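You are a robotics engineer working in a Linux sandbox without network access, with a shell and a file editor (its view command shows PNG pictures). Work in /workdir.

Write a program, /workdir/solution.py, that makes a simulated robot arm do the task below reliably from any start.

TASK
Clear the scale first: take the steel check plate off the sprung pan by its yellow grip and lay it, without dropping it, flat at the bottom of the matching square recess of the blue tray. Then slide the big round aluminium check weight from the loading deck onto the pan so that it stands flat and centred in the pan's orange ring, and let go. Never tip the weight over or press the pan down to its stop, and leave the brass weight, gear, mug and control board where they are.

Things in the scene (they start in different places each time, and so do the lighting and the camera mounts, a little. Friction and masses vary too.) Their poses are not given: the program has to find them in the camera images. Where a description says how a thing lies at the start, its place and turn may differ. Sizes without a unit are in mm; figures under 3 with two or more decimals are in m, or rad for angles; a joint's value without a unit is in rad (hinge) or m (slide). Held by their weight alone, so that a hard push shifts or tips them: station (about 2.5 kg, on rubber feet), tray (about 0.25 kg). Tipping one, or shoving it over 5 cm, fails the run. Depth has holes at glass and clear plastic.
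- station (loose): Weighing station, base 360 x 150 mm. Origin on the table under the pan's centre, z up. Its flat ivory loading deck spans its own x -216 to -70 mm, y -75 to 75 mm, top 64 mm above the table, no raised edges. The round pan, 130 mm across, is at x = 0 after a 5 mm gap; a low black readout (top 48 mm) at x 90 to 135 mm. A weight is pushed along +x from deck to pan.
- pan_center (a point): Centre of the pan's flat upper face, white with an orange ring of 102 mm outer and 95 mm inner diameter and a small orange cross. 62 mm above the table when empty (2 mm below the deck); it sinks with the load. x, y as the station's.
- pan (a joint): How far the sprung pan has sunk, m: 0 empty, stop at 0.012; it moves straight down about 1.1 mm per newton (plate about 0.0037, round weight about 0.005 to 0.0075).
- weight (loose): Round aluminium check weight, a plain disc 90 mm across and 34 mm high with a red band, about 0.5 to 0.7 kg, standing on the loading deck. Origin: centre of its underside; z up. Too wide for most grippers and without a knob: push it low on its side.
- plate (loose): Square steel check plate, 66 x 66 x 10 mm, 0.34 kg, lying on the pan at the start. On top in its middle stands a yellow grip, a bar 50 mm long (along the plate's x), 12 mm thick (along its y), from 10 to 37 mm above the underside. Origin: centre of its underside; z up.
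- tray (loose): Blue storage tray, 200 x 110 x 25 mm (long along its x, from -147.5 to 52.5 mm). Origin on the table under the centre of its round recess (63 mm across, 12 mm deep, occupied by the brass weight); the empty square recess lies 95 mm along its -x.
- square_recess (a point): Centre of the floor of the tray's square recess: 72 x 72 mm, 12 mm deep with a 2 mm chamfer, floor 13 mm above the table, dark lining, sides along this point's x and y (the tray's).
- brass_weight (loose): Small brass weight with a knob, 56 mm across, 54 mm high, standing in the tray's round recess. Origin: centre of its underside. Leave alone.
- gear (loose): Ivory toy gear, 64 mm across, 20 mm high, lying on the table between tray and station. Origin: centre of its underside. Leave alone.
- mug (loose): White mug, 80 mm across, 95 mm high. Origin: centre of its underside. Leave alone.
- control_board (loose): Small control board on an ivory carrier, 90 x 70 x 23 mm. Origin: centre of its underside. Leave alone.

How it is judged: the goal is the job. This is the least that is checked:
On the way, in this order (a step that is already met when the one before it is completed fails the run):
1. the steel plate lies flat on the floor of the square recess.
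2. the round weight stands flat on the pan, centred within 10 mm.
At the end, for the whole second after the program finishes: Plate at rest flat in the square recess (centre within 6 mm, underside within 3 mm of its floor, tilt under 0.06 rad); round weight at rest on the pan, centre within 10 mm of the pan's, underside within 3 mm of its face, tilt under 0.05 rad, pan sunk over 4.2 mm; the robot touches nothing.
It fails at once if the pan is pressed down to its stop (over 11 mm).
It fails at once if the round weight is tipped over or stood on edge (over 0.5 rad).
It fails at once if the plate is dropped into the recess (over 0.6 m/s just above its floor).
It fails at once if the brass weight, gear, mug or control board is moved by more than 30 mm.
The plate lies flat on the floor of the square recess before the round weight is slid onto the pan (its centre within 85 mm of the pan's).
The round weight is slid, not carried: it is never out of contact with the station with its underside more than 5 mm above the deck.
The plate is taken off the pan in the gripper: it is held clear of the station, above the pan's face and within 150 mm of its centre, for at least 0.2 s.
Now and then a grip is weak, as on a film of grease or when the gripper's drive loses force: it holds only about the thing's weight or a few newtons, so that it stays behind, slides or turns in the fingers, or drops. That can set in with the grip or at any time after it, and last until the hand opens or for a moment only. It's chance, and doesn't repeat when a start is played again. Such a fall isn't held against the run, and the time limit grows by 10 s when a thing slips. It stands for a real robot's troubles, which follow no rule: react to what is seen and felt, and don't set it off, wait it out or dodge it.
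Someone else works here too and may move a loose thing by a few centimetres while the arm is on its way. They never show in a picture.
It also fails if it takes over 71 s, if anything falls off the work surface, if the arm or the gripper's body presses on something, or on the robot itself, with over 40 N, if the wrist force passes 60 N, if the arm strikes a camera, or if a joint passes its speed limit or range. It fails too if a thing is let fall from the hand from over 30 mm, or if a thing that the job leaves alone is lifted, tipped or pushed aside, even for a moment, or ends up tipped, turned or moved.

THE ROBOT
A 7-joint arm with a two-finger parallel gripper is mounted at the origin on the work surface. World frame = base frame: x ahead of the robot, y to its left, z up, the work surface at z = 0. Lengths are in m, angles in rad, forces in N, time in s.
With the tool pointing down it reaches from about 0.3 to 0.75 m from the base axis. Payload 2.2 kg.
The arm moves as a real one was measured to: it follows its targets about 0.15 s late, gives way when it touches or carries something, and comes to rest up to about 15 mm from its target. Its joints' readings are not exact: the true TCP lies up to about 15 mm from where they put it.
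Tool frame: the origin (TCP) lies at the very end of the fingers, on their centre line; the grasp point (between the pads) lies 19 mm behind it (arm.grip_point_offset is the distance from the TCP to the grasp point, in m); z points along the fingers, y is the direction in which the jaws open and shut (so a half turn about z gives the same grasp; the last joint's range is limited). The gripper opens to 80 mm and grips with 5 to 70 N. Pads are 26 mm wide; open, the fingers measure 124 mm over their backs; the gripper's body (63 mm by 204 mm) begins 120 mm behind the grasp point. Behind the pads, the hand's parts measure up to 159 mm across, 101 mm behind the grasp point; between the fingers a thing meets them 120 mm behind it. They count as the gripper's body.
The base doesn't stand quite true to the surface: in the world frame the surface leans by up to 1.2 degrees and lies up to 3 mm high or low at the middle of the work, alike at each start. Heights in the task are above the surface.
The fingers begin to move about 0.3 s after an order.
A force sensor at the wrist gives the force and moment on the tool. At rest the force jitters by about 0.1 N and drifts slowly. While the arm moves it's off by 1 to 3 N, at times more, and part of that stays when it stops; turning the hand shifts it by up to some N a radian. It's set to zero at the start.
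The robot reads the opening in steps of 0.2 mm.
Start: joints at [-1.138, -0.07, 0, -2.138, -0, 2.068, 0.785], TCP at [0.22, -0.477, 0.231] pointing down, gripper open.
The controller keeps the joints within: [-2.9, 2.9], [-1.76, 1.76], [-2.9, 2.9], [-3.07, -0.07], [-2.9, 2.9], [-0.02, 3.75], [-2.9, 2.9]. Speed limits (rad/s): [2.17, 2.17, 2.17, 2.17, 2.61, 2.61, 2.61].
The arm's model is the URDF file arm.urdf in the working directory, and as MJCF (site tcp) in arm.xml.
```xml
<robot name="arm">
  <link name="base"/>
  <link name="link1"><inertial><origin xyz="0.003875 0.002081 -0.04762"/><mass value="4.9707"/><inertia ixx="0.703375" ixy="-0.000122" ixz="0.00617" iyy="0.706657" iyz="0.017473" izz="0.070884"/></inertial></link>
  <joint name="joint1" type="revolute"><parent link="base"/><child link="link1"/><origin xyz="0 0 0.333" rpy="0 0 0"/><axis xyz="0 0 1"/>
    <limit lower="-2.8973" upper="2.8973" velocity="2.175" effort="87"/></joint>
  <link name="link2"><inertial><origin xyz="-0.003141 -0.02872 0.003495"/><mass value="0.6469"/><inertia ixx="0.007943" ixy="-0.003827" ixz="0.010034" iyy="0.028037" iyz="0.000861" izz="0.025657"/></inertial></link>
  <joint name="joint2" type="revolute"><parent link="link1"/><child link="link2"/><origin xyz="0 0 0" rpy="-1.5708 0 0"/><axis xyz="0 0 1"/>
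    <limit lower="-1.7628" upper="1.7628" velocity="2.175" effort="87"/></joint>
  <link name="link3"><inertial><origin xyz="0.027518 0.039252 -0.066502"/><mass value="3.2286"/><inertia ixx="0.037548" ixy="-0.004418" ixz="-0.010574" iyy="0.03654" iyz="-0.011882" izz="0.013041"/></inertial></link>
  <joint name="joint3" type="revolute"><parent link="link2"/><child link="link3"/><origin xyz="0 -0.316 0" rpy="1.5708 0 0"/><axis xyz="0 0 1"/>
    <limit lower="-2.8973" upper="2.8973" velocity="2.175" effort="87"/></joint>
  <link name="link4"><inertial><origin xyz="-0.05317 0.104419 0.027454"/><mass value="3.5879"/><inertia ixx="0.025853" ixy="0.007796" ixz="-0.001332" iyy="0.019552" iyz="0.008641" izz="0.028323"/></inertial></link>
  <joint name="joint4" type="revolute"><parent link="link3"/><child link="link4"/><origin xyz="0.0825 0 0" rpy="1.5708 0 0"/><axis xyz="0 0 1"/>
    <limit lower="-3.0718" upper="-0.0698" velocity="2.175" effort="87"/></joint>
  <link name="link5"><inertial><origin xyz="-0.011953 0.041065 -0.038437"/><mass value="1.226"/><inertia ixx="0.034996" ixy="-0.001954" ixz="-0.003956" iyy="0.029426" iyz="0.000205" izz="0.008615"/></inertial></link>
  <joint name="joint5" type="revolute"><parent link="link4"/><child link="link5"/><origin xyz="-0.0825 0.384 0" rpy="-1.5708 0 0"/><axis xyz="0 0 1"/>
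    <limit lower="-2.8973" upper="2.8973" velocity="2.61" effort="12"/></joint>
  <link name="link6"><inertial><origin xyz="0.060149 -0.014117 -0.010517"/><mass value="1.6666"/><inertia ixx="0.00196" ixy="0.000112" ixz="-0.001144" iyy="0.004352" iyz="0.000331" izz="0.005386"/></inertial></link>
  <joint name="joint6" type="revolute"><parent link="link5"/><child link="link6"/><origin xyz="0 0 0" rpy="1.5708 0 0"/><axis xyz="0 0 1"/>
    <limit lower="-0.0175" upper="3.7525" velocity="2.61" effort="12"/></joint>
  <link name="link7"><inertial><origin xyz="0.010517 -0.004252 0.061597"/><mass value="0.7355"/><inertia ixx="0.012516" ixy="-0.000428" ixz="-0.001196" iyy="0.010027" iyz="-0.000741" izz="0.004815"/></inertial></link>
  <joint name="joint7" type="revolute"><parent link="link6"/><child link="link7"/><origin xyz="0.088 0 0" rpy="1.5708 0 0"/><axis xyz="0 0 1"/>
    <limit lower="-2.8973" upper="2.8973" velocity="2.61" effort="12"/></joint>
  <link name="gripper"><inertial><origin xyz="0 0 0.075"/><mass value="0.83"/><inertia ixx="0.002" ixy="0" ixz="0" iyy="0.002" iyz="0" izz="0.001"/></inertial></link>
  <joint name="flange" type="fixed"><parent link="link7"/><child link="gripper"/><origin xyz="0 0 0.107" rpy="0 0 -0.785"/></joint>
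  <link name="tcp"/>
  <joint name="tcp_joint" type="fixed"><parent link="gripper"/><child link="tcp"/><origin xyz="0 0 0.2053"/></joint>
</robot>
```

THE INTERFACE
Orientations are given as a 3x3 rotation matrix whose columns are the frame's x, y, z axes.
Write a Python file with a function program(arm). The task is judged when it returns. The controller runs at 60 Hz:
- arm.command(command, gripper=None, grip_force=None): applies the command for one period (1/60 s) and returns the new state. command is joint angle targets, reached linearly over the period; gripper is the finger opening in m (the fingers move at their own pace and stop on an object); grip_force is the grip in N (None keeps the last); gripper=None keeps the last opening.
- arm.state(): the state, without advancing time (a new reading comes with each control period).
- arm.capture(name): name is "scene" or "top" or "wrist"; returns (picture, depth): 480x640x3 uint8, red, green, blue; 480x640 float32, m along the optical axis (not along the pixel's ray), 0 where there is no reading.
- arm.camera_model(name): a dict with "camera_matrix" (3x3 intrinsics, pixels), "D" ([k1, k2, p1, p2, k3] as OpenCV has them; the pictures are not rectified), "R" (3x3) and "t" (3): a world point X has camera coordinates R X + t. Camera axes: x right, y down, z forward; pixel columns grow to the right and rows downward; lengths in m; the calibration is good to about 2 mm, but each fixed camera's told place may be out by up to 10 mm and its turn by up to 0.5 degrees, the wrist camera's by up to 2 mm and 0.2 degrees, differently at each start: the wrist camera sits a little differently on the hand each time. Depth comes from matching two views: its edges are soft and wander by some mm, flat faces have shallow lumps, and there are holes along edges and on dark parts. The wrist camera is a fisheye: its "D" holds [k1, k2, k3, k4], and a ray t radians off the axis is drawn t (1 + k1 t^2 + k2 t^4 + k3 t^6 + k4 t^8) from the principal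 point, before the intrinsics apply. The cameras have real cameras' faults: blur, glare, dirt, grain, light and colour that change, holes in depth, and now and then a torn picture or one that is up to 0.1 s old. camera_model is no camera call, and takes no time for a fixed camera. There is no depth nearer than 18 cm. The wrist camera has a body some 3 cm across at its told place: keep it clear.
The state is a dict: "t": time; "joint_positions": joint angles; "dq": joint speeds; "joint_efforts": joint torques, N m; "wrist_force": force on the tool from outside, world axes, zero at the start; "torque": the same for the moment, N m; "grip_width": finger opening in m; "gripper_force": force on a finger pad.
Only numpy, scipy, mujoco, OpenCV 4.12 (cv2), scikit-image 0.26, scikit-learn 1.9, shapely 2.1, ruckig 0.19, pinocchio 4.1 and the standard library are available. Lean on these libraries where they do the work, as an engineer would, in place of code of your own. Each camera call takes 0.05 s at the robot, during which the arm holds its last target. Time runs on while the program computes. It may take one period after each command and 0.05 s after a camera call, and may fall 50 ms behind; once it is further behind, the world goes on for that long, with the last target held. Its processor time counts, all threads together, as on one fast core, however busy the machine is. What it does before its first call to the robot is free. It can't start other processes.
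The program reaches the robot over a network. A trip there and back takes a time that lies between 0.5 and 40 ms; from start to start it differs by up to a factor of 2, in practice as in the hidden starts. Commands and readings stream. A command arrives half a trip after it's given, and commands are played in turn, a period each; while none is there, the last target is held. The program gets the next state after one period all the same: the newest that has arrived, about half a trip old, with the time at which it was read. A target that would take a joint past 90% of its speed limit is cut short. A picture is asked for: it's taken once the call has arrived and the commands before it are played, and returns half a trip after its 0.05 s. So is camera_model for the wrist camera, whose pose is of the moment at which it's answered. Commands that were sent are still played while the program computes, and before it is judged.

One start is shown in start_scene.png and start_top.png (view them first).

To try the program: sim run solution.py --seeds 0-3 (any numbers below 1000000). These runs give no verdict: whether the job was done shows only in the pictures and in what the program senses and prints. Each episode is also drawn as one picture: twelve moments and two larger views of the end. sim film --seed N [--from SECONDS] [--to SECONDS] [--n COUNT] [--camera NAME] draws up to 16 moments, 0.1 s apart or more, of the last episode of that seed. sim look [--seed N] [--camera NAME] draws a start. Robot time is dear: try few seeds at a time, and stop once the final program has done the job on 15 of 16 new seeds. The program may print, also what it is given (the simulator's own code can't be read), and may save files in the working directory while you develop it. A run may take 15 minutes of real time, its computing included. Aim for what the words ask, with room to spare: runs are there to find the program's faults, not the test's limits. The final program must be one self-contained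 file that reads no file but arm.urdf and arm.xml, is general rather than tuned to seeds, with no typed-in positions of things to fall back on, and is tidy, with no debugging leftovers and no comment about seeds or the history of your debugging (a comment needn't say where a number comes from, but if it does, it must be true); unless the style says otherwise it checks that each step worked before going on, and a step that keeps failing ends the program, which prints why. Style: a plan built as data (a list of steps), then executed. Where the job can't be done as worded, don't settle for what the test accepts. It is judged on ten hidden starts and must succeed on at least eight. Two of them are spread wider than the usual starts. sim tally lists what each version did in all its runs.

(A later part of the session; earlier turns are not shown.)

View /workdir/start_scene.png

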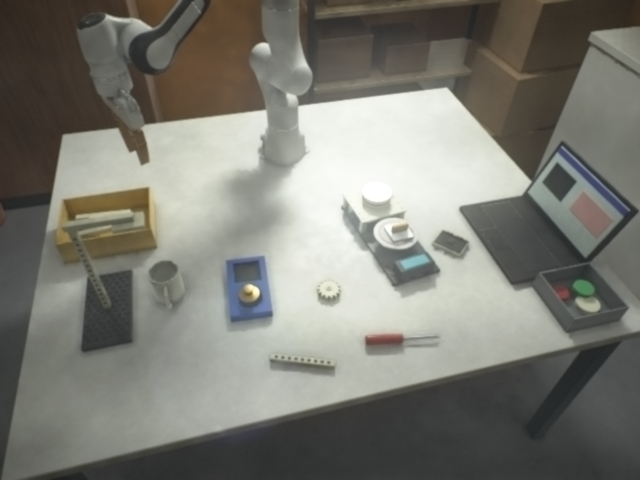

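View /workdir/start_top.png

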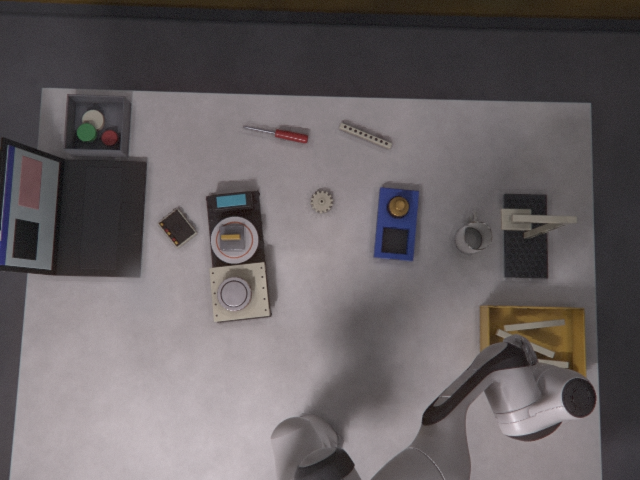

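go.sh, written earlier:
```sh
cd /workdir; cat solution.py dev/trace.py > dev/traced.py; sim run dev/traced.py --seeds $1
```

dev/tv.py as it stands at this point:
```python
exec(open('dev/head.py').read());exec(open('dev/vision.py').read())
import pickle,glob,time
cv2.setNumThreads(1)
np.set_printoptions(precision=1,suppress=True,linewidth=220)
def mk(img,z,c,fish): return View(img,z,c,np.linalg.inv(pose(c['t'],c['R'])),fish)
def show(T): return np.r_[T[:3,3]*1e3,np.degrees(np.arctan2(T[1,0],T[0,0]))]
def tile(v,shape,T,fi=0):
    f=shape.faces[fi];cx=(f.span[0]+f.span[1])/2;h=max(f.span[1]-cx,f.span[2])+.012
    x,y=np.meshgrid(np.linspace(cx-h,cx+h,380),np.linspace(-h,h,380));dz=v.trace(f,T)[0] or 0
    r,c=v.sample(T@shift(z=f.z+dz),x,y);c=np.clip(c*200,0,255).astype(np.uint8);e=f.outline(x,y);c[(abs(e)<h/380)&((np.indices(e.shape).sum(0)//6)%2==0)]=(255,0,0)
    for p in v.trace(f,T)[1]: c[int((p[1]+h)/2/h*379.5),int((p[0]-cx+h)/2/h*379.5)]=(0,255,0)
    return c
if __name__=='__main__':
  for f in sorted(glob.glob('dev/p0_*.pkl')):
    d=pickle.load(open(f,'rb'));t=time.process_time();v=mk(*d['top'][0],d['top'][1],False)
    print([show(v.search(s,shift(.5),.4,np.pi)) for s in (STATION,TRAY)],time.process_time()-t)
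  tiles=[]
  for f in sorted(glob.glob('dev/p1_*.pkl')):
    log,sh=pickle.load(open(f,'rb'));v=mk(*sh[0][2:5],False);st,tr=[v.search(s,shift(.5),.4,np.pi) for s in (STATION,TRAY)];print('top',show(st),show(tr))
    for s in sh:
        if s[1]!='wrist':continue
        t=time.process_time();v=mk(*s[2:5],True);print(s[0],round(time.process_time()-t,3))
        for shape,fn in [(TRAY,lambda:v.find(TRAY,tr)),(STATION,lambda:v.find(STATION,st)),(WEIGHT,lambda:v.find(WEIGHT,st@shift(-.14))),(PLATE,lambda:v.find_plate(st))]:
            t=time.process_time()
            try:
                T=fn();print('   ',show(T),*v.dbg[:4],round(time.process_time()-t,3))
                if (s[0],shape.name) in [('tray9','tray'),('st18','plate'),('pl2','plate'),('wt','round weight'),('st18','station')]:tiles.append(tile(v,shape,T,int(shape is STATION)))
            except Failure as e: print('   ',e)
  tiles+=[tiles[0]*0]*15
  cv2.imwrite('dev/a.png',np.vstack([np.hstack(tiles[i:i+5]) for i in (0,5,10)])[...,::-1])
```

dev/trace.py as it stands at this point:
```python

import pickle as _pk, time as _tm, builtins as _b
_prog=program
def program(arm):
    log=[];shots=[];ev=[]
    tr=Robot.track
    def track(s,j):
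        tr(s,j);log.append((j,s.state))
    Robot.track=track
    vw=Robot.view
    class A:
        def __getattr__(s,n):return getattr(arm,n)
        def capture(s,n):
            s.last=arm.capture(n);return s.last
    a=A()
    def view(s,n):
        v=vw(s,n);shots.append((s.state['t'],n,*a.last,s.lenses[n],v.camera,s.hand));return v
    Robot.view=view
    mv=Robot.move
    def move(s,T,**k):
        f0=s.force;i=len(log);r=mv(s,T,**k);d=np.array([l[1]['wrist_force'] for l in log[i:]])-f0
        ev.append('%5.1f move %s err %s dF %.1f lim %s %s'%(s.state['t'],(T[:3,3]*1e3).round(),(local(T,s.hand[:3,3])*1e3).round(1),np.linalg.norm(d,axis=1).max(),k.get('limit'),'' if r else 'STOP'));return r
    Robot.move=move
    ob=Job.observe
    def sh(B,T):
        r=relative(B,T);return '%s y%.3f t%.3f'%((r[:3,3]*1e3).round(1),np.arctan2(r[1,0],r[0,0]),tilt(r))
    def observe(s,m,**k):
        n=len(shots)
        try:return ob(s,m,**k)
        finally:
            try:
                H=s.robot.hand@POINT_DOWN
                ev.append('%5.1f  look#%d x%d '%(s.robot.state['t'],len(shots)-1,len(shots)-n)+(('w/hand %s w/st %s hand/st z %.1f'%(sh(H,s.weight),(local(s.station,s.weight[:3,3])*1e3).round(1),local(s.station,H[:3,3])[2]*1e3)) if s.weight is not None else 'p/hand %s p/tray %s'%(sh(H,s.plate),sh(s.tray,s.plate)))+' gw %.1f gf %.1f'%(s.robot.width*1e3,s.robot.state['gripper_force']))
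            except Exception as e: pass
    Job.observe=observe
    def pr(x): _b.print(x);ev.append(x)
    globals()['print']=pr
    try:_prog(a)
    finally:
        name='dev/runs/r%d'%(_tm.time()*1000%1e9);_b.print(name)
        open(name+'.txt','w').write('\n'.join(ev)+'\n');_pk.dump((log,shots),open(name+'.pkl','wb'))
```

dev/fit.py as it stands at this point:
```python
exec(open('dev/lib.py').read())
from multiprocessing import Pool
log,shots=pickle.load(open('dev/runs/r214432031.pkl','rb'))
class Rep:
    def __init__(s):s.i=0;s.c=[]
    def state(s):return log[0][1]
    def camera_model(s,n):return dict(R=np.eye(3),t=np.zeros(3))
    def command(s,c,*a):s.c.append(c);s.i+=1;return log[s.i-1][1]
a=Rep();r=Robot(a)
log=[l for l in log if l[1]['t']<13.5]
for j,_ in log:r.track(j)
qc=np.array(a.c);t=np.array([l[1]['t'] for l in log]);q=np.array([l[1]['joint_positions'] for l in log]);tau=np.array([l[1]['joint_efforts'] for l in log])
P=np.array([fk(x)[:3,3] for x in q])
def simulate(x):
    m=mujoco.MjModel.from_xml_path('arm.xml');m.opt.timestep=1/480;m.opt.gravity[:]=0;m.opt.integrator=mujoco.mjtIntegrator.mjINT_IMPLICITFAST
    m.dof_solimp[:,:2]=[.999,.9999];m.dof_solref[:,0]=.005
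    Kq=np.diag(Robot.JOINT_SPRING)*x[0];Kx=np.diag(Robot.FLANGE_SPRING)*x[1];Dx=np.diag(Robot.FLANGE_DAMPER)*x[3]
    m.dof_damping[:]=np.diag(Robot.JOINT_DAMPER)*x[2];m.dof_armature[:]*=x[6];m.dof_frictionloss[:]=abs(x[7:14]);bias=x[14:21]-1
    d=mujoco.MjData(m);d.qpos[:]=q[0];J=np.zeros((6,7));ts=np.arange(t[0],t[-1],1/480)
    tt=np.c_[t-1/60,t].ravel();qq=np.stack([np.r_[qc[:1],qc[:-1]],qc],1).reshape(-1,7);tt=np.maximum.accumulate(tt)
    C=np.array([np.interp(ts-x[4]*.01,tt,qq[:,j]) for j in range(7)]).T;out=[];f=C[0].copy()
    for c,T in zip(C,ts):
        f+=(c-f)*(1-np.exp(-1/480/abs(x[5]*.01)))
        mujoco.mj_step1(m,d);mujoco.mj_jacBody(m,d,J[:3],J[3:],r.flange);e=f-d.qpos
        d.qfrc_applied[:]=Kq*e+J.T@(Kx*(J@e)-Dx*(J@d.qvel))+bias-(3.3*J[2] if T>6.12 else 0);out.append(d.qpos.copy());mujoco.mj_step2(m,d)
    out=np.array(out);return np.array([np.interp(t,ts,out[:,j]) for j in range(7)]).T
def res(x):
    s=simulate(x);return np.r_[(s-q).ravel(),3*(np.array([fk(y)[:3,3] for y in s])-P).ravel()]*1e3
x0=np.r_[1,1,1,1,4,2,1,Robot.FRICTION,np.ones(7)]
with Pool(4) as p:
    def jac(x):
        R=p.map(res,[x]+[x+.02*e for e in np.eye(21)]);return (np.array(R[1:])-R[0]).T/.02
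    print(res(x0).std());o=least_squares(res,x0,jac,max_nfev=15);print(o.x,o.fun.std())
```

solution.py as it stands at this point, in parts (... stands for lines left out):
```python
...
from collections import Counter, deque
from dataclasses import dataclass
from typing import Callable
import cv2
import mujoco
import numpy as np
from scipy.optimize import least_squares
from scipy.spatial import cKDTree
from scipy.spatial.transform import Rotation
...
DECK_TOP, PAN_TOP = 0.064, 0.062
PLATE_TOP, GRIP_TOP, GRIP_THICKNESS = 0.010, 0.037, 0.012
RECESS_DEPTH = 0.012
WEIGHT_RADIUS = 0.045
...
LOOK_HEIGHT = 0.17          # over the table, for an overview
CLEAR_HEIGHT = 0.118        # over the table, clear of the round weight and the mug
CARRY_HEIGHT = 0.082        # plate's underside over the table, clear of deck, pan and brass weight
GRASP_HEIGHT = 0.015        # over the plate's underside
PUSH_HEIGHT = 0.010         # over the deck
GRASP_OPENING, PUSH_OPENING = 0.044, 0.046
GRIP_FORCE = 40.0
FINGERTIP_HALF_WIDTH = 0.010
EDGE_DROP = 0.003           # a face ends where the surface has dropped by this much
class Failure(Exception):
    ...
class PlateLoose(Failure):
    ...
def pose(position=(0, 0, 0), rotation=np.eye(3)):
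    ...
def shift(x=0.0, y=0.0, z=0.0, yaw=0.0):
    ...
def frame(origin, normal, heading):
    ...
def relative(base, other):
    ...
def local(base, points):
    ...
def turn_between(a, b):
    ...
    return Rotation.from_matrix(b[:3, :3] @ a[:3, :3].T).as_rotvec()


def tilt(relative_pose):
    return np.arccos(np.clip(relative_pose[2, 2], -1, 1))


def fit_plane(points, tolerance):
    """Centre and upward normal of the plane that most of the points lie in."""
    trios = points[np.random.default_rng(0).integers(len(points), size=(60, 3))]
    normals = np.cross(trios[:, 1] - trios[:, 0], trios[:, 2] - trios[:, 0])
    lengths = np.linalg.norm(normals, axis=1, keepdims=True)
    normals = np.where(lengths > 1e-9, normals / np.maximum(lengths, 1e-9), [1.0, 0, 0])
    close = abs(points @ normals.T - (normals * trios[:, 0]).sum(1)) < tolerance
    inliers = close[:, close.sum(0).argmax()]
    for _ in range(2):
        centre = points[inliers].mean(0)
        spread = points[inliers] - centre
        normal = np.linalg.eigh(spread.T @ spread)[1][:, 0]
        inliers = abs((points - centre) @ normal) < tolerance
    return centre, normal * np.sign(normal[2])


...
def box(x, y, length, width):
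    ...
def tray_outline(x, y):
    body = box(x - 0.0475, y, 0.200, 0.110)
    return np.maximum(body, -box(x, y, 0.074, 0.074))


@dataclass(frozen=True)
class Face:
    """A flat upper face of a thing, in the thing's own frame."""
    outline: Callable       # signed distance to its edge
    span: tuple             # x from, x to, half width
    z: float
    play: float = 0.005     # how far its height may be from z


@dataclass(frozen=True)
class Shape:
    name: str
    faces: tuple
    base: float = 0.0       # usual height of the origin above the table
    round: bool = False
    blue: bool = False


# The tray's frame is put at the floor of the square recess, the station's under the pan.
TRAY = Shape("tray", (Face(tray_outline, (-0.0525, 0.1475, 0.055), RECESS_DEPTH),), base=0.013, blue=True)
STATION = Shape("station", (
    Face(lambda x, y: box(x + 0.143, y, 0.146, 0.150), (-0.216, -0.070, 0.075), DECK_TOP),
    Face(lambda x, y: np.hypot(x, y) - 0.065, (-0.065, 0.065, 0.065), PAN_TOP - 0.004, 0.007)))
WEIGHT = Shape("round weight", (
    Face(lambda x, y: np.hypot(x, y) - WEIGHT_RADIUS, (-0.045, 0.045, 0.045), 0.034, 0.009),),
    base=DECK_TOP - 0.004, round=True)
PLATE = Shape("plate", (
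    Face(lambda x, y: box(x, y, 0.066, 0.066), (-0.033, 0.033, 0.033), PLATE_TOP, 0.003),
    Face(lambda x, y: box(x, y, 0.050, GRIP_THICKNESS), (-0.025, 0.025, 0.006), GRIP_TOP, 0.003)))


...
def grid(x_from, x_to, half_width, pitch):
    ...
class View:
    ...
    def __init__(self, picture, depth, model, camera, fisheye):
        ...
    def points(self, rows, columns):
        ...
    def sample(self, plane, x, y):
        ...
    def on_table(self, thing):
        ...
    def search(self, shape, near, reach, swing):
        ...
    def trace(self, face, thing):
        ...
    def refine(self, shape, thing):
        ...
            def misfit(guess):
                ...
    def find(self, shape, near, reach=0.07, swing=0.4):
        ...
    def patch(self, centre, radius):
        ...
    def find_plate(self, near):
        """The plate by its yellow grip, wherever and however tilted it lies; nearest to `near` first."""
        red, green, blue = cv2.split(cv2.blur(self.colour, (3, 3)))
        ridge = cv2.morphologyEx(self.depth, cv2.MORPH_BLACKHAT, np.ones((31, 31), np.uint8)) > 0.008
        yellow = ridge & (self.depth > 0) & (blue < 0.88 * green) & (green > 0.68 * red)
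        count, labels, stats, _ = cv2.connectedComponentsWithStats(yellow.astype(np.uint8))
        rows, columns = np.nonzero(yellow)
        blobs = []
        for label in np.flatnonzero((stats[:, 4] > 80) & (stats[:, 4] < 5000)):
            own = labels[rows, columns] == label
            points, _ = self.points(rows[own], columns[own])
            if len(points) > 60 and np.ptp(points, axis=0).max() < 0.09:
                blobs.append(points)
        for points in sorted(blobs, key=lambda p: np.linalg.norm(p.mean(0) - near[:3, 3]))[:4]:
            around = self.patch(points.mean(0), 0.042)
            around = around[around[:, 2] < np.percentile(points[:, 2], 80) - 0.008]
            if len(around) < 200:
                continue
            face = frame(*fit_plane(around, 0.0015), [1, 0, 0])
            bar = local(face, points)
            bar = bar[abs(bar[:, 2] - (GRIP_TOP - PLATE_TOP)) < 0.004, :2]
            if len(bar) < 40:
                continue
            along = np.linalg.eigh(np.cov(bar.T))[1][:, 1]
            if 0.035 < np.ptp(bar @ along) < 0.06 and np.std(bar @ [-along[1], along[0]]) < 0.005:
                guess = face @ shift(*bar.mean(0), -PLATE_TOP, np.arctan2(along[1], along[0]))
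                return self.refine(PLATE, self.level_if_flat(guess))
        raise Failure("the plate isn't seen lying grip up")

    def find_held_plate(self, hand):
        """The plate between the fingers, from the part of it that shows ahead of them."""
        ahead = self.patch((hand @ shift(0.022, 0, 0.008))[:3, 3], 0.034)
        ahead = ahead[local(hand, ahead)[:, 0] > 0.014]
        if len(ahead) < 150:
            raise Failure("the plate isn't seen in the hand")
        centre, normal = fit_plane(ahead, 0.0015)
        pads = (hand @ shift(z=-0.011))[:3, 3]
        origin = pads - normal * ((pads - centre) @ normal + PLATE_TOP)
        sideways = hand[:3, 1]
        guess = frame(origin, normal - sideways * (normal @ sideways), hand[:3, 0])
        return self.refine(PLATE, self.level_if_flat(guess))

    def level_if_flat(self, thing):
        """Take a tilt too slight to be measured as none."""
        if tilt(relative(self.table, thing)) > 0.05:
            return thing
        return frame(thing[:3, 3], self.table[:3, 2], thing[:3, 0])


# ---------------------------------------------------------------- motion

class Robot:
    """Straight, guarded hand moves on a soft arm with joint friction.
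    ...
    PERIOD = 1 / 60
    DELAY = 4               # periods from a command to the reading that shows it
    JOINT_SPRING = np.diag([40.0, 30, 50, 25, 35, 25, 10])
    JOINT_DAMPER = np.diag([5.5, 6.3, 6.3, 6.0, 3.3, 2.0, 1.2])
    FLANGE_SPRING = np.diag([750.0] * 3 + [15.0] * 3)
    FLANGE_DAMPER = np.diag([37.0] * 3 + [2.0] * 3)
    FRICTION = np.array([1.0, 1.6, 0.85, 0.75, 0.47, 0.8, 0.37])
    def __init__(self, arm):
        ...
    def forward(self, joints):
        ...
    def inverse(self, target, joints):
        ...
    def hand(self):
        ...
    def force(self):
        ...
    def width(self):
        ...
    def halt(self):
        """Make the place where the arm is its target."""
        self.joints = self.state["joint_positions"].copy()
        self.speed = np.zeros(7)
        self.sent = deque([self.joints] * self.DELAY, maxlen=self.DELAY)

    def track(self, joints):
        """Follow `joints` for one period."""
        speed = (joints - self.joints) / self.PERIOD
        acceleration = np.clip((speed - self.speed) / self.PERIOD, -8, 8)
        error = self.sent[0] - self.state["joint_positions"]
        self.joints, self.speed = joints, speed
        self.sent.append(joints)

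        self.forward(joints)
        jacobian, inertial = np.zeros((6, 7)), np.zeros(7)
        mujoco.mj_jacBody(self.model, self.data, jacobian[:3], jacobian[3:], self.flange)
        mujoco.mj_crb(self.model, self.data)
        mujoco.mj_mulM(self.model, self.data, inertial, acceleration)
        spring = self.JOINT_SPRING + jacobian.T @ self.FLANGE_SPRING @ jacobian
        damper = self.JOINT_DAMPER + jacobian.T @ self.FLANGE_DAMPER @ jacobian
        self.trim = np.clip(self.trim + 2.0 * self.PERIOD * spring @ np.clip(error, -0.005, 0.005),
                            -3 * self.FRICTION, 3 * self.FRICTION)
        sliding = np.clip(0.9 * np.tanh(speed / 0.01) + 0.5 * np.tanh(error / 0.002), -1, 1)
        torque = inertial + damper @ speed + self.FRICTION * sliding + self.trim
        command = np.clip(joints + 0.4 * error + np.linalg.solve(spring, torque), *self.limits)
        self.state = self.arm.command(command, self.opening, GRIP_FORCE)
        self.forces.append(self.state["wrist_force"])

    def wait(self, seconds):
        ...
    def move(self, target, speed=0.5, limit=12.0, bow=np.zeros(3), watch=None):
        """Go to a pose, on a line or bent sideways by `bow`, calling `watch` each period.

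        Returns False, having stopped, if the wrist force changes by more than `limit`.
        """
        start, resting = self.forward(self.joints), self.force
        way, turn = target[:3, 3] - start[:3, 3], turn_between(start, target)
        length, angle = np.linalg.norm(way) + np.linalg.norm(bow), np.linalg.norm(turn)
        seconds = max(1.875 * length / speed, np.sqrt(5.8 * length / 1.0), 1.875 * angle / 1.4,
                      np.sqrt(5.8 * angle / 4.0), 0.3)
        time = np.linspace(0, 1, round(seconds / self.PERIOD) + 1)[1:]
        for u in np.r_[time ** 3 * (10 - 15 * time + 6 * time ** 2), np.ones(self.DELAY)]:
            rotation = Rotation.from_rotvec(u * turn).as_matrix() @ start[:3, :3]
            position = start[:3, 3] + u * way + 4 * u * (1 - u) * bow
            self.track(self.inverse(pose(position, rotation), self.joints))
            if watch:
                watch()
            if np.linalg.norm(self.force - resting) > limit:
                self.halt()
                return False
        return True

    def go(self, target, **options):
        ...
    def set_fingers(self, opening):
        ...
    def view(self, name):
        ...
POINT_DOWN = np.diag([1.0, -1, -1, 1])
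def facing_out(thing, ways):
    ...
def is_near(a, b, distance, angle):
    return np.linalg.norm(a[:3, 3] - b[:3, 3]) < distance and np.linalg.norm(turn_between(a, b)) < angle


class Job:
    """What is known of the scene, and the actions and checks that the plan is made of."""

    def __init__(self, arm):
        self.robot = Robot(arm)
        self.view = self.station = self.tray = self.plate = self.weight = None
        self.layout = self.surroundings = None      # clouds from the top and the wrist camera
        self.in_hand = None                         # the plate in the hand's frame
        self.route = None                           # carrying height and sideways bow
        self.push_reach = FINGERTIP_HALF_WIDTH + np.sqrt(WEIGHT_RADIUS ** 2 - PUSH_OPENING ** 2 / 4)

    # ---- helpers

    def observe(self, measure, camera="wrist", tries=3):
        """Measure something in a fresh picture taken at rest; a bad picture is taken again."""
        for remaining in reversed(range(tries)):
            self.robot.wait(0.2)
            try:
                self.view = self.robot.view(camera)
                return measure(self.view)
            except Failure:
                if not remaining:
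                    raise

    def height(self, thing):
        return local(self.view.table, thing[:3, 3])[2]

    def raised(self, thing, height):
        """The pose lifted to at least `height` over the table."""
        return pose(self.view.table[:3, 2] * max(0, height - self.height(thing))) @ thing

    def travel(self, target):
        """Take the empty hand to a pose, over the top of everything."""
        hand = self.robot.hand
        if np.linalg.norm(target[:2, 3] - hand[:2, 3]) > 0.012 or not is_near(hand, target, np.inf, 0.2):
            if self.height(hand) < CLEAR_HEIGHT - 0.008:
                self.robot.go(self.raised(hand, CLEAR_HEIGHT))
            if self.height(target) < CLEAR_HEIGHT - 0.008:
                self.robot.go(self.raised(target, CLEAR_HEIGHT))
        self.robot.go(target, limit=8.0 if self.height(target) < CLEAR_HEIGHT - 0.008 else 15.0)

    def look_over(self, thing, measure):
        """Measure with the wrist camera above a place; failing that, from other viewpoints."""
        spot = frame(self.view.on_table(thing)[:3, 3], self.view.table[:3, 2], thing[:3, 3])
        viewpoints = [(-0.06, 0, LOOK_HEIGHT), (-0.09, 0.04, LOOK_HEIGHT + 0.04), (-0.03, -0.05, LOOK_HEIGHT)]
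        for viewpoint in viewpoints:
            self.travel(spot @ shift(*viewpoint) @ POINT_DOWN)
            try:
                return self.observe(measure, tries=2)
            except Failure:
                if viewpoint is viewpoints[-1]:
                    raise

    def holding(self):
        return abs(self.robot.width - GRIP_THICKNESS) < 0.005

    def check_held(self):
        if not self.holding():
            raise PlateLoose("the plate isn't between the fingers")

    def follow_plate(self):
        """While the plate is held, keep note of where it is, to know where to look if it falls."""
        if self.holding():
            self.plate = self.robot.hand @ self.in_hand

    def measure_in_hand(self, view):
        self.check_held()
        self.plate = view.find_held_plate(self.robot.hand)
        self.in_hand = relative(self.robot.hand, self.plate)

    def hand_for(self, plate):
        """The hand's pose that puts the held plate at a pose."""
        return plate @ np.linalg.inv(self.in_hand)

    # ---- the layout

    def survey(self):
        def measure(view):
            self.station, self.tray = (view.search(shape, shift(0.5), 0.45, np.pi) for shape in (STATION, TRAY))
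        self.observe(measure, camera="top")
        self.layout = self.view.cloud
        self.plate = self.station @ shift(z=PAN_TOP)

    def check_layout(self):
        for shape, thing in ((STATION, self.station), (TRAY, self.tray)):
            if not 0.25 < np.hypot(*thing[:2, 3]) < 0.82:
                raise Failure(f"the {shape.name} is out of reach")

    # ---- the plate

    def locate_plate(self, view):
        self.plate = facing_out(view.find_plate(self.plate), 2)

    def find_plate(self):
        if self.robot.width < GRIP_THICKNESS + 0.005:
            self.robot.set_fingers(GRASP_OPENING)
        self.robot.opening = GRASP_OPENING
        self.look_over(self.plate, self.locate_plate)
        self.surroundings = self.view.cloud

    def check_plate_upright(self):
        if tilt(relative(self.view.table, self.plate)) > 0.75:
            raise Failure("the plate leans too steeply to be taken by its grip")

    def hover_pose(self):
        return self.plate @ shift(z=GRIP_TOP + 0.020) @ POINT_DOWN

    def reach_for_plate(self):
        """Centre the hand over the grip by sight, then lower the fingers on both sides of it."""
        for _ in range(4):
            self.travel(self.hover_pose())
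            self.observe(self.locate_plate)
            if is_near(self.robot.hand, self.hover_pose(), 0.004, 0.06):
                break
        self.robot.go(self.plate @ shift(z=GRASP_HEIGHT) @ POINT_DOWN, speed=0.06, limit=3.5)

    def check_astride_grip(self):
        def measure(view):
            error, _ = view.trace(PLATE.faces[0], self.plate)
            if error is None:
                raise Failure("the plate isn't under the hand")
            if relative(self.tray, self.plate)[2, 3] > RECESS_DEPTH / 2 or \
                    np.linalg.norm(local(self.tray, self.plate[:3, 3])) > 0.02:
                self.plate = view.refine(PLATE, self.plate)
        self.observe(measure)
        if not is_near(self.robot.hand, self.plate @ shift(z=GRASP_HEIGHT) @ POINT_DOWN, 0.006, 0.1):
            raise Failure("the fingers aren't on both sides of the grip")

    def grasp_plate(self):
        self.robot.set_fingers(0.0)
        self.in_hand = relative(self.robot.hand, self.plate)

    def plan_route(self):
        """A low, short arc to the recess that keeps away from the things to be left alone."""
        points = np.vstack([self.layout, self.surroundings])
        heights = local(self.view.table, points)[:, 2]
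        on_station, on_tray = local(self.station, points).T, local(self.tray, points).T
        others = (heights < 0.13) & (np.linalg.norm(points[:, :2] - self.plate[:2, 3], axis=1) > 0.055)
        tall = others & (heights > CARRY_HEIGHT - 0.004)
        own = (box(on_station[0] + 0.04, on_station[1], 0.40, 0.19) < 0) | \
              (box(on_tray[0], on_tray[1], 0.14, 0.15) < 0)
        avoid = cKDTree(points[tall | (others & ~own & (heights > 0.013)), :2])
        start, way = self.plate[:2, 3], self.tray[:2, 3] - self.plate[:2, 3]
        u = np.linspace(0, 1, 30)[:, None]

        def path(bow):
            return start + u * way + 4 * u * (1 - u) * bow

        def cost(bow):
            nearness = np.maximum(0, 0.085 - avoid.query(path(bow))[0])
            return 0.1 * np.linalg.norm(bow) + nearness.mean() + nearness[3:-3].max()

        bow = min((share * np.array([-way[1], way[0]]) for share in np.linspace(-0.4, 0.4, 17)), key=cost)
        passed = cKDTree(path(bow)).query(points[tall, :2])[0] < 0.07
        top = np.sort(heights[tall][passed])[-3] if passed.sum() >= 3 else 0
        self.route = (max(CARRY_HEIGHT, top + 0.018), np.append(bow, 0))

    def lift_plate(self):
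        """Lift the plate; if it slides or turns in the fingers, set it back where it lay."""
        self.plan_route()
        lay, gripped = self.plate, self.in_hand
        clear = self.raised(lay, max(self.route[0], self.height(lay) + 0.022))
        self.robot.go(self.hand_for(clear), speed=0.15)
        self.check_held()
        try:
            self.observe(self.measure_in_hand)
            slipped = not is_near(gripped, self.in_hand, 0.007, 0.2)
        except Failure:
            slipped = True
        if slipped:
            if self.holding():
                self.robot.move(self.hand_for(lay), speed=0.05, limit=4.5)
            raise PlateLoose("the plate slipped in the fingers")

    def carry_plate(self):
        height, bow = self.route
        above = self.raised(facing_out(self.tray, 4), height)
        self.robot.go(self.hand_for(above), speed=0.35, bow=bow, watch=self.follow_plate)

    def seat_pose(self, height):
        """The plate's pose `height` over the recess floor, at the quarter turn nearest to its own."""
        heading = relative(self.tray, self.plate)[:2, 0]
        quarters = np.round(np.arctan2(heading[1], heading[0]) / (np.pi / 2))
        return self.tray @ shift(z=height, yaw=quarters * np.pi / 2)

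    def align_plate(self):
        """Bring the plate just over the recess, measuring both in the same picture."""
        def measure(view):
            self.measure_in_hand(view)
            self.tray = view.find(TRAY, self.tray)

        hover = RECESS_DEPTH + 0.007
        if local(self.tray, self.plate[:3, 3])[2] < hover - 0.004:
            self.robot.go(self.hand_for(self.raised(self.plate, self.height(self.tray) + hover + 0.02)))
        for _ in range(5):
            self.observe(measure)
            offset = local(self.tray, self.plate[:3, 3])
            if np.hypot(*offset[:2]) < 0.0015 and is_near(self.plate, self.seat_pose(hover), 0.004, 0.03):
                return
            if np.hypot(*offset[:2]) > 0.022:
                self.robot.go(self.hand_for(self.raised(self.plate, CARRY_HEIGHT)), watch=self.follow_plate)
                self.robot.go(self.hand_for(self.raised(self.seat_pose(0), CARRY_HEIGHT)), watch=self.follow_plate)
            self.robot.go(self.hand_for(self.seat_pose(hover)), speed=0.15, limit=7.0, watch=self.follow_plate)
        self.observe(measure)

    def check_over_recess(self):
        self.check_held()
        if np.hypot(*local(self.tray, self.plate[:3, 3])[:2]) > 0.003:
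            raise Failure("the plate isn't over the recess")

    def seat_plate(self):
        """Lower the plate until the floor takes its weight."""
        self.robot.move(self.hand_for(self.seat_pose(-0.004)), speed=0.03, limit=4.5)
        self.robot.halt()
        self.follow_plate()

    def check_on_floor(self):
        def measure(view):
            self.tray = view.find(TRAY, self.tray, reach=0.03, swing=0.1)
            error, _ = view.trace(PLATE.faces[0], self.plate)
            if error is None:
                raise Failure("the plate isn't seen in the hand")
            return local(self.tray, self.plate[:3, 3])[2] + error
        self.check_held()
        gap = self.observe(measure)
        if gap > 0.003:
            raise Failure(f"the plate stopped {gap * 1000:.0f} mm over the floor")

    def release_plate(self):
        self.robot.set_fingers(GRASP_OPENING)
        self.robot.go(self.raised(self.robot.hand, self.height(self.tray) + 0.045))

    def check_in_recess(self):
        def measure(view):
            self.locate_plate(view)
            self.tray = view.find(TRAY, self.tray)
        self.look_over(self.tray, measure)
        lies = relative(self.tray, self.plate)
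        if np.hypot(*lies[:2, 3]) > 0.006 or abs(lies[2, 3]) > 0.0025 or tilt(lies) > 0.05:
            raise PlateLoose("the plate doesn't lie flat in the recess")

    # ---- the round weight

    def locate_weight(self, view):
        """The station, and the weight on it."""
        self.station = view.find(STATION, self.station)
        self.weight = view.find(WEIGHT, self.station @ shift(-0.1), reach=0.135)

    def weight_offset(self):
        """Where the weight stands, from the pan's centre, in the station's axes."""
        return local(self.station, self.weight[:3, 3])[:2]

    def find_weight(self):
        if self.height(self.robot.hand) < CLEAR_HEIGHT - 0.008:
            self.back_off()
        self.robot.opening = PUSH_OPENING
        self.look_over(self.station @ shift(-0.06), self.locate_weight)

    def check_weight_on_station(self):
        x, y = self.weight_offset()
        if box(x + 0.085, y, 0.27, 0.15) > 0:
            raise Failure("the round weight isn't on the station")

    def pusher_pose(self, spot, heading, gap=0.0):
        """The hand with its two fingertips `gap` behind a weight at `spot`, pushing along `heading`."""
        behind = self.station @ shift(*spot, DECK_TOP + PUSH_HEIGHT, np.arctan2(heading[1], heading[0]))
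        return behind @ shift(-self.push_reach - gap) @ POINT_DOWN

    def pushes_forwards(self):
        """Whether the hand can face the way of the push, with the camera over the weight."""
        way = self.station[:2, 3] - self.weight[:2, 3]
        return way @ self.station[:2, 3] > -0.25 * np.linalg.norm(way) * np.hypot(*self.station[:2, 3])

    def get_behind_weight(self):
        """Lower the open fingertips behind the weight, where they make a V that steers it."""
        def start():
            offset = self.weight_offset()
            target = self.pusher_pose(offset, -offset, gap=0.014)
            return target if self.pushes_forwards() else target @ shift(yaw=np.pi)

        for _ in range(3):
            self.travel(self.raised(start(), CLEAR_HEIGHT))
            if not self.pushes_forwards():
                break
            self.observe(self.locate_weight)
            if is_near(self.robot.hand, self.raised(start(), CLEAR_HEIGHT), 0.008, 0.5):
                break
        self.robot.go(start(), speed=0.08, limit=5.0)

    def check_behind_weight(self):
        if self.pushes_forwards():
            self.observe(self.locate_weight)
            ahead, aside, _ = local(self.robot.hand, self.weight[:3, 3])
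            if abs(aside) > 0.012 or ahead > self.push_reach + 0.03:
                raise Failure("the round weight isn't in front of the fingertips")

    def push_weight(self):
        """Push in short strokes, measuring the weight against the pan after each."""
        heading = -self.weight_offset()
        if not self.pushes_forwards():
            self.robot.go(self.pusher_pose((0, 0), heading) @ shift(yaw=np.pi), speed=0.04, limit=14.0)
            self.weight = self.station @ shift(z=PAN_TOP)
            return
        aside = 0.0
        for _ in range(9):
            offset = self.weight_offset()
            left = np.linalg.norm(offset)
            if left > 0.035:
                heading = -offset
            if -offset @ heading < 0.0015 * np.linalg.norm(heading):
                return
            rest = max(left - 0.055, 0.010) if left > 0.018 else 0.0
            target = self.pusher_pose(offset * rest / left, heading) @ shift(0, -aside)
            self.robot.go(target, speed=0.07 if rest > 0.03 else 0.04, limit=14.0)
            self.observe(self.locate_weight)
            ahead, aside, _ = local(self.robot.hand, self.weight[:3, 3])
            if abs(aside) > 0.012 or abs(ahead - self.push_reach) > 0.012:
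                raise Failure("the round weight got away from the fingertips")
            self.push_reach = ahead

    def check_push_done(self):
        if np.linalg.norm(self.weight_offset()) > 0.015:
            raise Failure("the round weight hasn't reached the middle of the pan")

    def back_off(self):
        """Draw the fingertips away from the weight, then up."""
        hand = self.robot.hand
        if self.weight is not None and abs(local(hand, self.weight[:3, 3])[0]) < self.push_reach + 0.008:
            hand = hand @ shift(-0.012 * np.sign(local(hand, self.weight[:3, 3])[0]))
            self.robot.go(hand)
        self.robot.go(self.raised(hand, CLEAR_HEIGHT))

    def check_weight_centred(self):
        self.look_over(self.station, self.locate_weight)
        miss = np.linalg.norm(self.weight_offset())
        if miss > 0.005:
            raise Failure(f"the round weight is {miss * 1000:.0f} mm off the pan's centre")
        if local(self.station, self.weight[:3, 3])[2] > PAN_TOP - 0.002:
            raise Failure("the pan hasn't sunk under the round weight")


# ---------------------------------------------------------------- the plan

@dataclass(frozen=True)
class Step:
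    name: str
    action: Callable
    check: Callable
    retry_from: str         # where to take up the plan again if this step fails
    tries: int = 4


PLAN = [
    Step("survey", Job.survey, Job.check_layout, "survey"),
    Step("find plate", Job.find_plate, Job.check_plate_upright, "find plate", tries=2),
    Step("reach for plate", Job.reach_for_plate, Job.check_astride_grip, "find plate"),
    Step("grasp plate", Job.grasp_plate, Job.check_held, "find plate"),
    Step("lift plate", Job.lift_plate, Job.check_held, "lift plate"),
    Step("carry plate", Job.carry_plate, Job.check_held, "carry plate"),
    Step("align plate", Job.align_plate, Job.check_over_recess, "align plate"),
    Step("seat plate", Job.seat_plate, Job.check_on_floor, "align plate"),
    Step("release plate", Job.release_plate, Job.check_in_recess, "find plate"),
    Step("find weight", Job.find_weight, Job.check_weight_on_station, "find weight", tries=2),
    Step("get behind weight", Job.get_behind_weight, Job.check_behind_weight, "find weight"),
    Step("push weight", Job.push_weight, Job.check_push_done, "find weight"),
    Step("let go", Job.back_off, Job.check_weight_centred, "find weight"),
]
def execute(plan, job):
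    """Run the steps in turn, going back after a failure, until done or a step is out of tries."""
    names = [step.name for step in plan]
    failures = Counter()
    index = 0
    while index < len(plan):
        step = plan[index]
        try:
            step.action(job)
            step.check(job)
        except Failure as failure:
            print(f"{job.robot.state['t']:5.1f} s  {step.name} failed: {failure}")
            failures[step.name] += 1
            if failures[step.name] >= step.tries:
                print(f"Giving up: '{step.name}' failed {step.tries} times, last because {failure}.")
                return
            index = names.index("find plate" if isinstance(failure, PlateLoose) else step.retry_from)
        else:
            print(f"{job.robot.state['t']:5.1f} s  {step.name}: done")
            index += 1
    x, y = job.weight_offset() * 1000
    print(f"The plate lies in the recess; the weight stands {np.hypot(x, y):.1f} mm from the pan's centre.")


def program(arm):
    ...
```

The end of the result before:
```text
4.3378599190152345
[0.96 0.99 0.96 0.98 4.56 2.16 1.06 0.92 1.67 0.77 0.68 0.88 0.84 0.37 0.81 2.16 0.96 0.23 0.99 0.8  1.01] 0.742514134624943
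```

```bash
cd /workdir; cat > dev/ctl2.py <<'E'
exec(open('dev/ctl.py').read().split('def run')[0])
from multiprocessing import Pool
class Mock2(Mock):
    def __init__(s,seed,q):
        super().__init__(seed,q);s.buf=deque([q.copy()]*(2+seed%3));s.f=q.copy();s.bias=s.bias+np.array([0,1,0,-.7,0,-.2,0])*(seed%4>1)
    def command(s,c):
        s.buf.append(c.copy());c=s.buf.popleft();m,d=s.m,s.d
        for i in range(8):
            s.f+=(s.prev+(c-s.prev)*(i+1)/8-s.f)*.095
            mujoco.mj_step1(m,d);J=jf(m,d);e=s.f-d.qpos
            d.qfrc_applied[:]=KQ*e+J.T@(KX*(J@e)-DX*(J@d.qvel))+s.bias+J[2]*s.load;mujoco.mj_step2(m,d)
        s.prev=c;return d.qpos.copy(),d.qvel+np.random.normal(0,.003,7)
def traj():
    p=np.array([.5,.2,.18]);R=down(0);q=ik(p,R,np.array([.3,0,0,-2.1,0,2.1,.8]),20);Q=[];W=[]
    for dp,yaw,T,w in [([0,0,0],0,1,0),([.03,-.35,0],.4,1.8,.1),([.05,0,-.05],.2,.9,.3),([0,0,-.04],.2,1.3,1),([0,0,.022],.2,.6,.5),([0,.3,0],0,2,.1),([.01,.01,-.05],0,.8,.4),([.002,-.002,0],.02,.5,1),([-.001,.002,0],0,.5,1),([0,0,-.022],0,1.3,1),([0,0,.08],0,.8,.3),([-.2,0,0],-.3,1.3,.1),([.05,-.01,0],-.3,1.5,1),([.01,0,0],-.3,.6,1)]:
        n=int(T*60);p0=p;R0=R;p=p+dp;R=down(yaw);r=cv2.Rodrigues(R@R0.T)[0]
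        for i in range(1,n+20):
            u=min(i/n,1);u=u**3*(10-15*u+6*u*u);q=ik(p0+(p-p0)*u,cv2.Rodrigues(r*u)[0]@R0,q,2);Q.append(q);W.append(w if i<n+10 else (w>0)*1.5)
    Q=np.array(Q);V=np.diff(Q,axis=0,prepend=Q[:1])*60;A=np.diff(V,axis=0,prepend=V[:1])*60;pre=[]
    for q,v,a in zip(Q,V,A):
        Jt=jac(q);mujoco.mj_crb(M,X);J=jf(M,X);Ma=np.zeros(7);mujoco.mj_mulM(M,X,Ma,a);K=np.diag(KQ)+J.T@(KX[:,None]*J)
        Mm=np.zeros((7,7))
        for j in range(7): mujoco.mj_mulM(M,X,Mm[j],np.eye(7)[j])
        pre.append((K,np.linalg.inv(K),np.diag(DQ)+J.T@(DX[:,None]*J),Mm,Jt))
    return Q,V,A,np.array(W),pre
Q,V,A,W,pre=traj()
def run(seed,x):
    ff,fe,e0,ki,kp,sat,v0,kd,km=x;a=Mock2(seed,Q[0]);I=np.zeros(7);qm=Q[0];vm=np.zeros(7);E=[]
    for i in range(len(Q)):
        K,Ki,D,Mm,Jt=pre[i];j=max(i-5,0);e=Q[j]-qm;ev=V[j]-vm
        I=I+ki*DT*(K@(e*sat/max(sat,abs(e).max())))
        tau=D@V[i]+Mm@(km*A[i]+kd*ev)+FR*np.clip(ff*np.tanh(V[i]/v0)+fe*np.tanh(e/e0),-1,1)+I
        qm,vm=a.command(Q[i]+kp*e+Ki@tau);er=Jt@(Q[max(i-4,0)]-qm);E.append(np.r_[er[:3],.1*er[3:]]*1e3)
    E=np.array(E);return np.sqrt(np.mean(W**2*(E**2).sum(1))),(W*np.linalg.norm(E[:,:3],axis=1))[W>=1].max()
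def cost(x):
    o=np.array([run(s,x) for s in range(6)]);return o[:,0].mean()+.15*o[:,1].max(),o
if __name__=='__main__':
    x=np.array([.9,.5,.002,2,.4,.005,.01,.01,1]);print(cost(x));x[7]=2;mu=np.log(x);sd=np.array([.2,.5,.6,.4,.6,.6,.6,.6,.15]);rng=np.random.default_rng(0)
    with Pool(4) as p:
        for g in range(12):
            c=mu+sd*rng.normal(size=(32,9));r=np.array([o[0] for o in p.map(cost,np.exp(c))]);k=np.argsort(r)[:8];sd=.6*sd+.4*c[k].std(0);mu=c[k].mean(0)
    np.set_printoptions(precision=4);print(np.exp(mu),cost(np.exp(mu)))
E
time OMP_NUM_THREADS=1 python3 dev/ctl2.py
```

```text
(np.float64(1.3335749760679236), array([[0.77, 2.69],
       [0.78, 2.05],
       [0.9 , 2.95],
       [0.75, 3.  ],
       [0.88, 2.66],
       [0.95, 3.29]]))
[1.5779 0.7006 0.0075 2.1535 0.9465 0.0021 0.0036 8.1375 1.1102] (np.float64(0.6450705613643726), array([[0.4687, 1.3177],
       [0.3209, 1.2966],
       [0.4948, 1.3307],
       [0.3617, 1.2606],
       [0.2291, 0.8169],
       [0.5312, 1.6265]]))
WARNING: Nan, Inf or huge value in QACC at DOF 0. The simulation is unstable. Time = 16.8500.


real	2m30.065s
user	8m25.500s
sys	0m0.402s
```

```bash
cd /workdir; python3 - <<'E'
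import re
def sub(f,*pairs):
    s=open(f).read()
    for a,b in pairs:
        assert a in s,a
        s=s.replace(a,b)
    open(f,'w').write(s)
open('dev/ed.py','w').write('''def sub(f,*pairs):
    s=open(f).read()
    for a,b in pairs:
        assert a in s,a
        s=s.replace(a,b)
    open(f,'w').write(s)
''')
sub('dev/vision.py',
('''GRIP_TOP, 0.003)))
''','''GRIP_TOP, 0.003)))
GRIP = Shape("plate's grip", PLATE.faces[1:])
'''),
('''                return self.refine(PLATE, self.level_if_flat(guess))
''','''                guess = square_up(guess, self.table[:3, 2])
                return self.refine(GRIP if self.is_sunk(guess) else PLATE, guess)
'''),
('''        return self.refine(PLATE, self.level_if_flat(guess))
''','''        return self.refine(PLATE, square_up(guess, -hand[:3, 2]))
'''),
('''    def level_if_flat(self, thing):
        """Take a tilt too slight to be measured as none."""
        if tilt(relative(self.table, thing)) > 0.05:
            return thing
        return frame(thing[:3, 3], self.table[:3, 2], thing[:3, 0])
''','''    def is_sunk(self, plate):
        """Whether the plate's surroundings are as high as its face, which hides its edges."""
        x, y = grid(-0.05, 0.05, 0.05, 0.002)
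        rise, _ = self.sample(plate @ shift(z=PLATE_TOP), x, y)
        around = rise[PLATE.faces[0].outline(x, y) > 0.007]
        return np.sum(abs(around) < 0.005) > 0.5 * np.isfinite(around).sum()
'''),
('''def fit_plane''','''def square_up(thing, up):
    """Take a tilt from `up` that is too slight to be measured as none."""
    return frame(thing[:3, 3], up, thing[:3, 0]) if thing[:3, 2] @ up > np.cos(0.055) else thing


def fit_plane'''))
sub('dev/motion.py',
('DELAY = 4 ','DELAY = 5 '),
('deque([self.joints] * self.DELAY, maxlen','deque([(self.joints, self.speed)] * self.DELAY, maxlen'),
('''        error = self.sent[0] - self.state["joint_positions"]
''','''        error, speed_error = np.subtract(self.sent[0], (self.state["joint_positions"], self.state["dq"]))
'''),
('self.sent.append(joints)','self.sent.append((joints, speed))'),
('inertial, acceleration)','inertial, acceleration + 6.0 * speed_error)'),
('''        self.trim = np.clip(self.trim + 2.0 * self.PERIOD * spring @ np.clip(error, -0.005, 0.005),
                            -3 * self.FRICTION, 3 * self.FRICTION)
        sliding = np.clip(0.9 * np.tanh(speed / 0.01) + 0.5 * np.tanh(error / 0.002), -1, 1)
''','''        creep = 2.2 * self.PERIOD * error * 0.003 / max(0.003, abs(error).max())
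        self.trim = np.clip(self.trim + spring @ creep, -5 * self.FRICTION, 5 * self.FRICTION)
        sliding = np.clip(1.3 * np.tanh(speed / 0.004) + 0.7 * np.tanh(error / 0.007), -1, 1)
'''),
('0.4 * error','0.8 * error'),
('''np.sqrt(5.8 * length / 1.0), 1.875 * angle / 1.4,
                      np.sqrt(5.8 * angle / 4.0), 0.3)''','''np.sqrt(5.8 * length), np.cbrt(60 * length / 6),
                      1.875 * angle / 1.4, np.sqrt(5.8 * angle / 4), 0.45)'''))
s=open('dev/job.py').read()
a=s.index('    def check_astride_grip');b=s.index('        if not is_near(self.robot.hand, self.plate @ shift(z=GRASP')
s=s[:a]+'''    def check_astride_grip(self):
        self.plate = self.observe(lambda view: self.plate if view.is_sunk(self.plate)
                                  else view.refine(PLATE, self.plate))
'''+s[b:]
a=s.index('    def check_in_recess');b=s.index('    # ---- the round weight')
s=s[:a]+'''    def check_in_recess(self):
        self.look_over(self.plate, self.locate_plate_and_tray)
        if not self.seated:
            raise PlateLoose("the plate doesn't lie flat in the recess")

'''+s[b:]
open('dev/job.py','w').write(s)
sub('dev/job.py',
('''    def find_plate(self):''','''    def locate_plate_and_tray(self, view):
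        """The plate and, if it lies at the tray, whether it lies flat in the recess."""
        self.locate_plate(view)
        if np.linalg.norm(local(self.tray, self.plate[:3, 3])) < 0.08:
            self.tray = view.find(TRAY, self.tray)
        lies = relative(self.tray, self.plate)
        self.seated = np.hypot(*lies[:2, 3]) < 0.006 and abs(lies[2, 3]) < 0.0025 and tilt(lies) < 0.055

    def plate_is_seated(self):
        return self.seated

    def find_plate(self):'''),
('self.look_over(self.plate, self.locate_plate)','self.look_over(self.plate, self.locate_plate_and_tray)'),
('''        self.route = None ''','''        self.seated = False                         # the plate was last seen flat in the recess
        self.route = None '''),
('''    tries: int = 4
''','''    tries: int = 4
    unless: Callable = None     # the step is left out if this holds
'''),
('''        step = plan[index]
''','''        step = plan[index]
        if step.unless and step.unless(job):
            index += 1
            continue
'''))
s=open('dev/job.py').read()
for n in ("reach for plate","grasp plate","lift plate","carry plate","align plate","seat plate","release plate"):
    s=re.sub(r'(    Step\("%s",.*)\),\n'%n,r'\1, unless=Job.plate_is_seated),\n',s)
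open('dev/job.py','w').write(s)
sub('dev/trace.py',("_pk.dump((log,shots),open(name+'.pkl','wb'))","_pk.dump((log,[(s[0],s[1],cv2.imencode('.jpg',s[2],[1,95])[0],cv2.imencode('.png',(np.clip(s[3],0,6)*1e4).astype(np.uint16))[0],*s[4:]) for s in shots]),open(name+'.pkl','wb'))"))
E
cat >> dev/lib.py <<'E'
def load(n):
    log,shots=pickle.load(open(glob.glob('dev/runs/r*%s.pkl'%n)[0],'rb'))
    if shots[0][2].ndim==1: shots=[(s[0],s[1],cv2.imdecode(s[2],1),cv2.imdecode(s[3],-1).astype(np.float32)/1e4,*s[4:]) for s in shots]
    return log,shots
def V(s): return View(s[2],s[3],s[4],s[5],s[1]=='wrist')
def sh(B,T):
    r=relative(B,T);return '%s y%.3f t%.3f'%((r[:3,3]*1e3).round(1),np.arctan2(r[1,0],r[0,0]),tilt(r))
def sheet(shots,idx,name='dev/b.png',crop=True):
    ims=[cv2.resize(shots[i][2][100:340,170:490],None,fx=2,fy=2,interpolation=cv2.INTER_CUBIC) if crop else shots[i][2] for i in idx];ims+=[ims[0]*0]*(-len(ims)%3)
    cv2.imwrite(name,np.vstack([np.hstack(ims[i:i+3]) for i in range(0,len(ims),3)])[...,::-1])
E
sed -i 's/^cd \/workdir; /cd \/workdir; cat dev\/head.py dev\/vision.py dev\/motion.py dev\/job.py > solution.py; /' dev/go.sh
cat dev/head.py dev/vision.py dev/motion.py dev/job.py > solution.py
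python3 - <<'E'
exec(open('dev/lib.py').read())
log,shots=load('214432031')
tr=V(shots[0]).search(TRAY,shift(.5),.45,np.pi)
for i in (1,5,6,7,8,9,10,12,14,16):
    v=V(shots[i]);T=v.find(TRAY,tr);_,e=v.trace(TRAY.faces[0],T)
    inner=abs(e).max(1)<.045
    def med(k,c): return np.median(e[k,c])*1e3 if k.sum()>5 else np.nan
    print(i,'outer',np.array([med(~inner&(e[:,0]<-.048)&(abs(e[:,1])<.045),0),med((e[:,0]>.142)&(abs(e[:,1])<.045),0),med(e[:,1]<-.05,1),med(e[:,1]>.05,1)]),'inner',np.array([med(inner&(s*e[:,c]>.031)&(abs(e[:,1-c])<.03),c) for c in (0,1) for s in (-1,1)]),end=' ')
    if i>9: print(sh(T,v.find_plate(T)))
    elif i>1:
        P=v.find_held_plate(shots[i][6]);_,e=v.trace(PLATE.faces[0],P);print(sh(T,P),sh(shots[i][6]@POINT_DOWN,P),np.array([med(e[:,0]>.03,0),med(e[:,1]<-.03,1),med(e[:,1]>.03,1)]))
    else: print()
E
OMP_NUM_THREADS=1 python3 - <<'E'
s=open('dev/ctl2.py').read().split("if __name__")[0]
for d in (2,4):
  exec(s.replace('(2+seed%3)','(%d+seed%%3)'%d));print(cost([1.3,.7,.007,2.2,.8,.003,.004,6,1]))
E
```

```text
1 outer [-50.5 144.5 -55.   55. ] inner [-36.5  37.5 -37.   36. ] 
5 outer [-50.5 146.5 -54.   54. ] inner [  nan  37.5 -36.   37. ] [-20.6  12.1  56.9] y-0.013 t0.030 [ -0.8   3.1 -14.3] y-0.006 t0.000 [ 32. -32.  31.]
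6 outer [  nan 146.5 -54.   54. ] inner [ nan 37.5  nan  nan] [ 2.8  2.  18.5] y-0.007 t0.036 [ -0.1   3.  -14.3] y0.002 t0.000 [ 31. -31.  31.]
7 outer [  nan 146.5 -54.   54. ] inner [ nan 37.5  nan 37. ] [-1.5 -0.6 18.3] y0.009 t0.033 [ -0.4   3.1 -14.3] y-0.001 t0.000 [ 31. -31.  31.]
8 outer [  nan 147.5 -54.   54. ] inner [ nan 37.5  nan  nan] [ 1.2  0.6 19.3] y0.012 t0.036 [ -0.1   3.  -14.3] y0.005 t0.000 [ 31. -31.  31.]
9 outer [-50.  nan -54.  54.] inner [  nan  33.5 -36.   37. ] (np.float64(0.7399859332987341), array([[0.52, 1.86],
       [0.29, 1.08],
       [0.56, 2.05],
       [0.42, 1.64],
       [0.24, 1.04],
       [0.56, 1.7 ]]))
(np.float64(1.4494237177232954), array([[0.57, 1.77],
       [0.94, 2.63],
       [1.09, 3.89],
       [0.58, 2.07],
       [0.82, 2.83],
       [1.19, 3.38]]))
Traceback (most recent call last):
  File "<stdin>", line 11, in <module>
  File "<string>", line 331, in find_held_plate
  File "<string>", line 274, in refine
Failure: the plate's edges don't fit its shape
```

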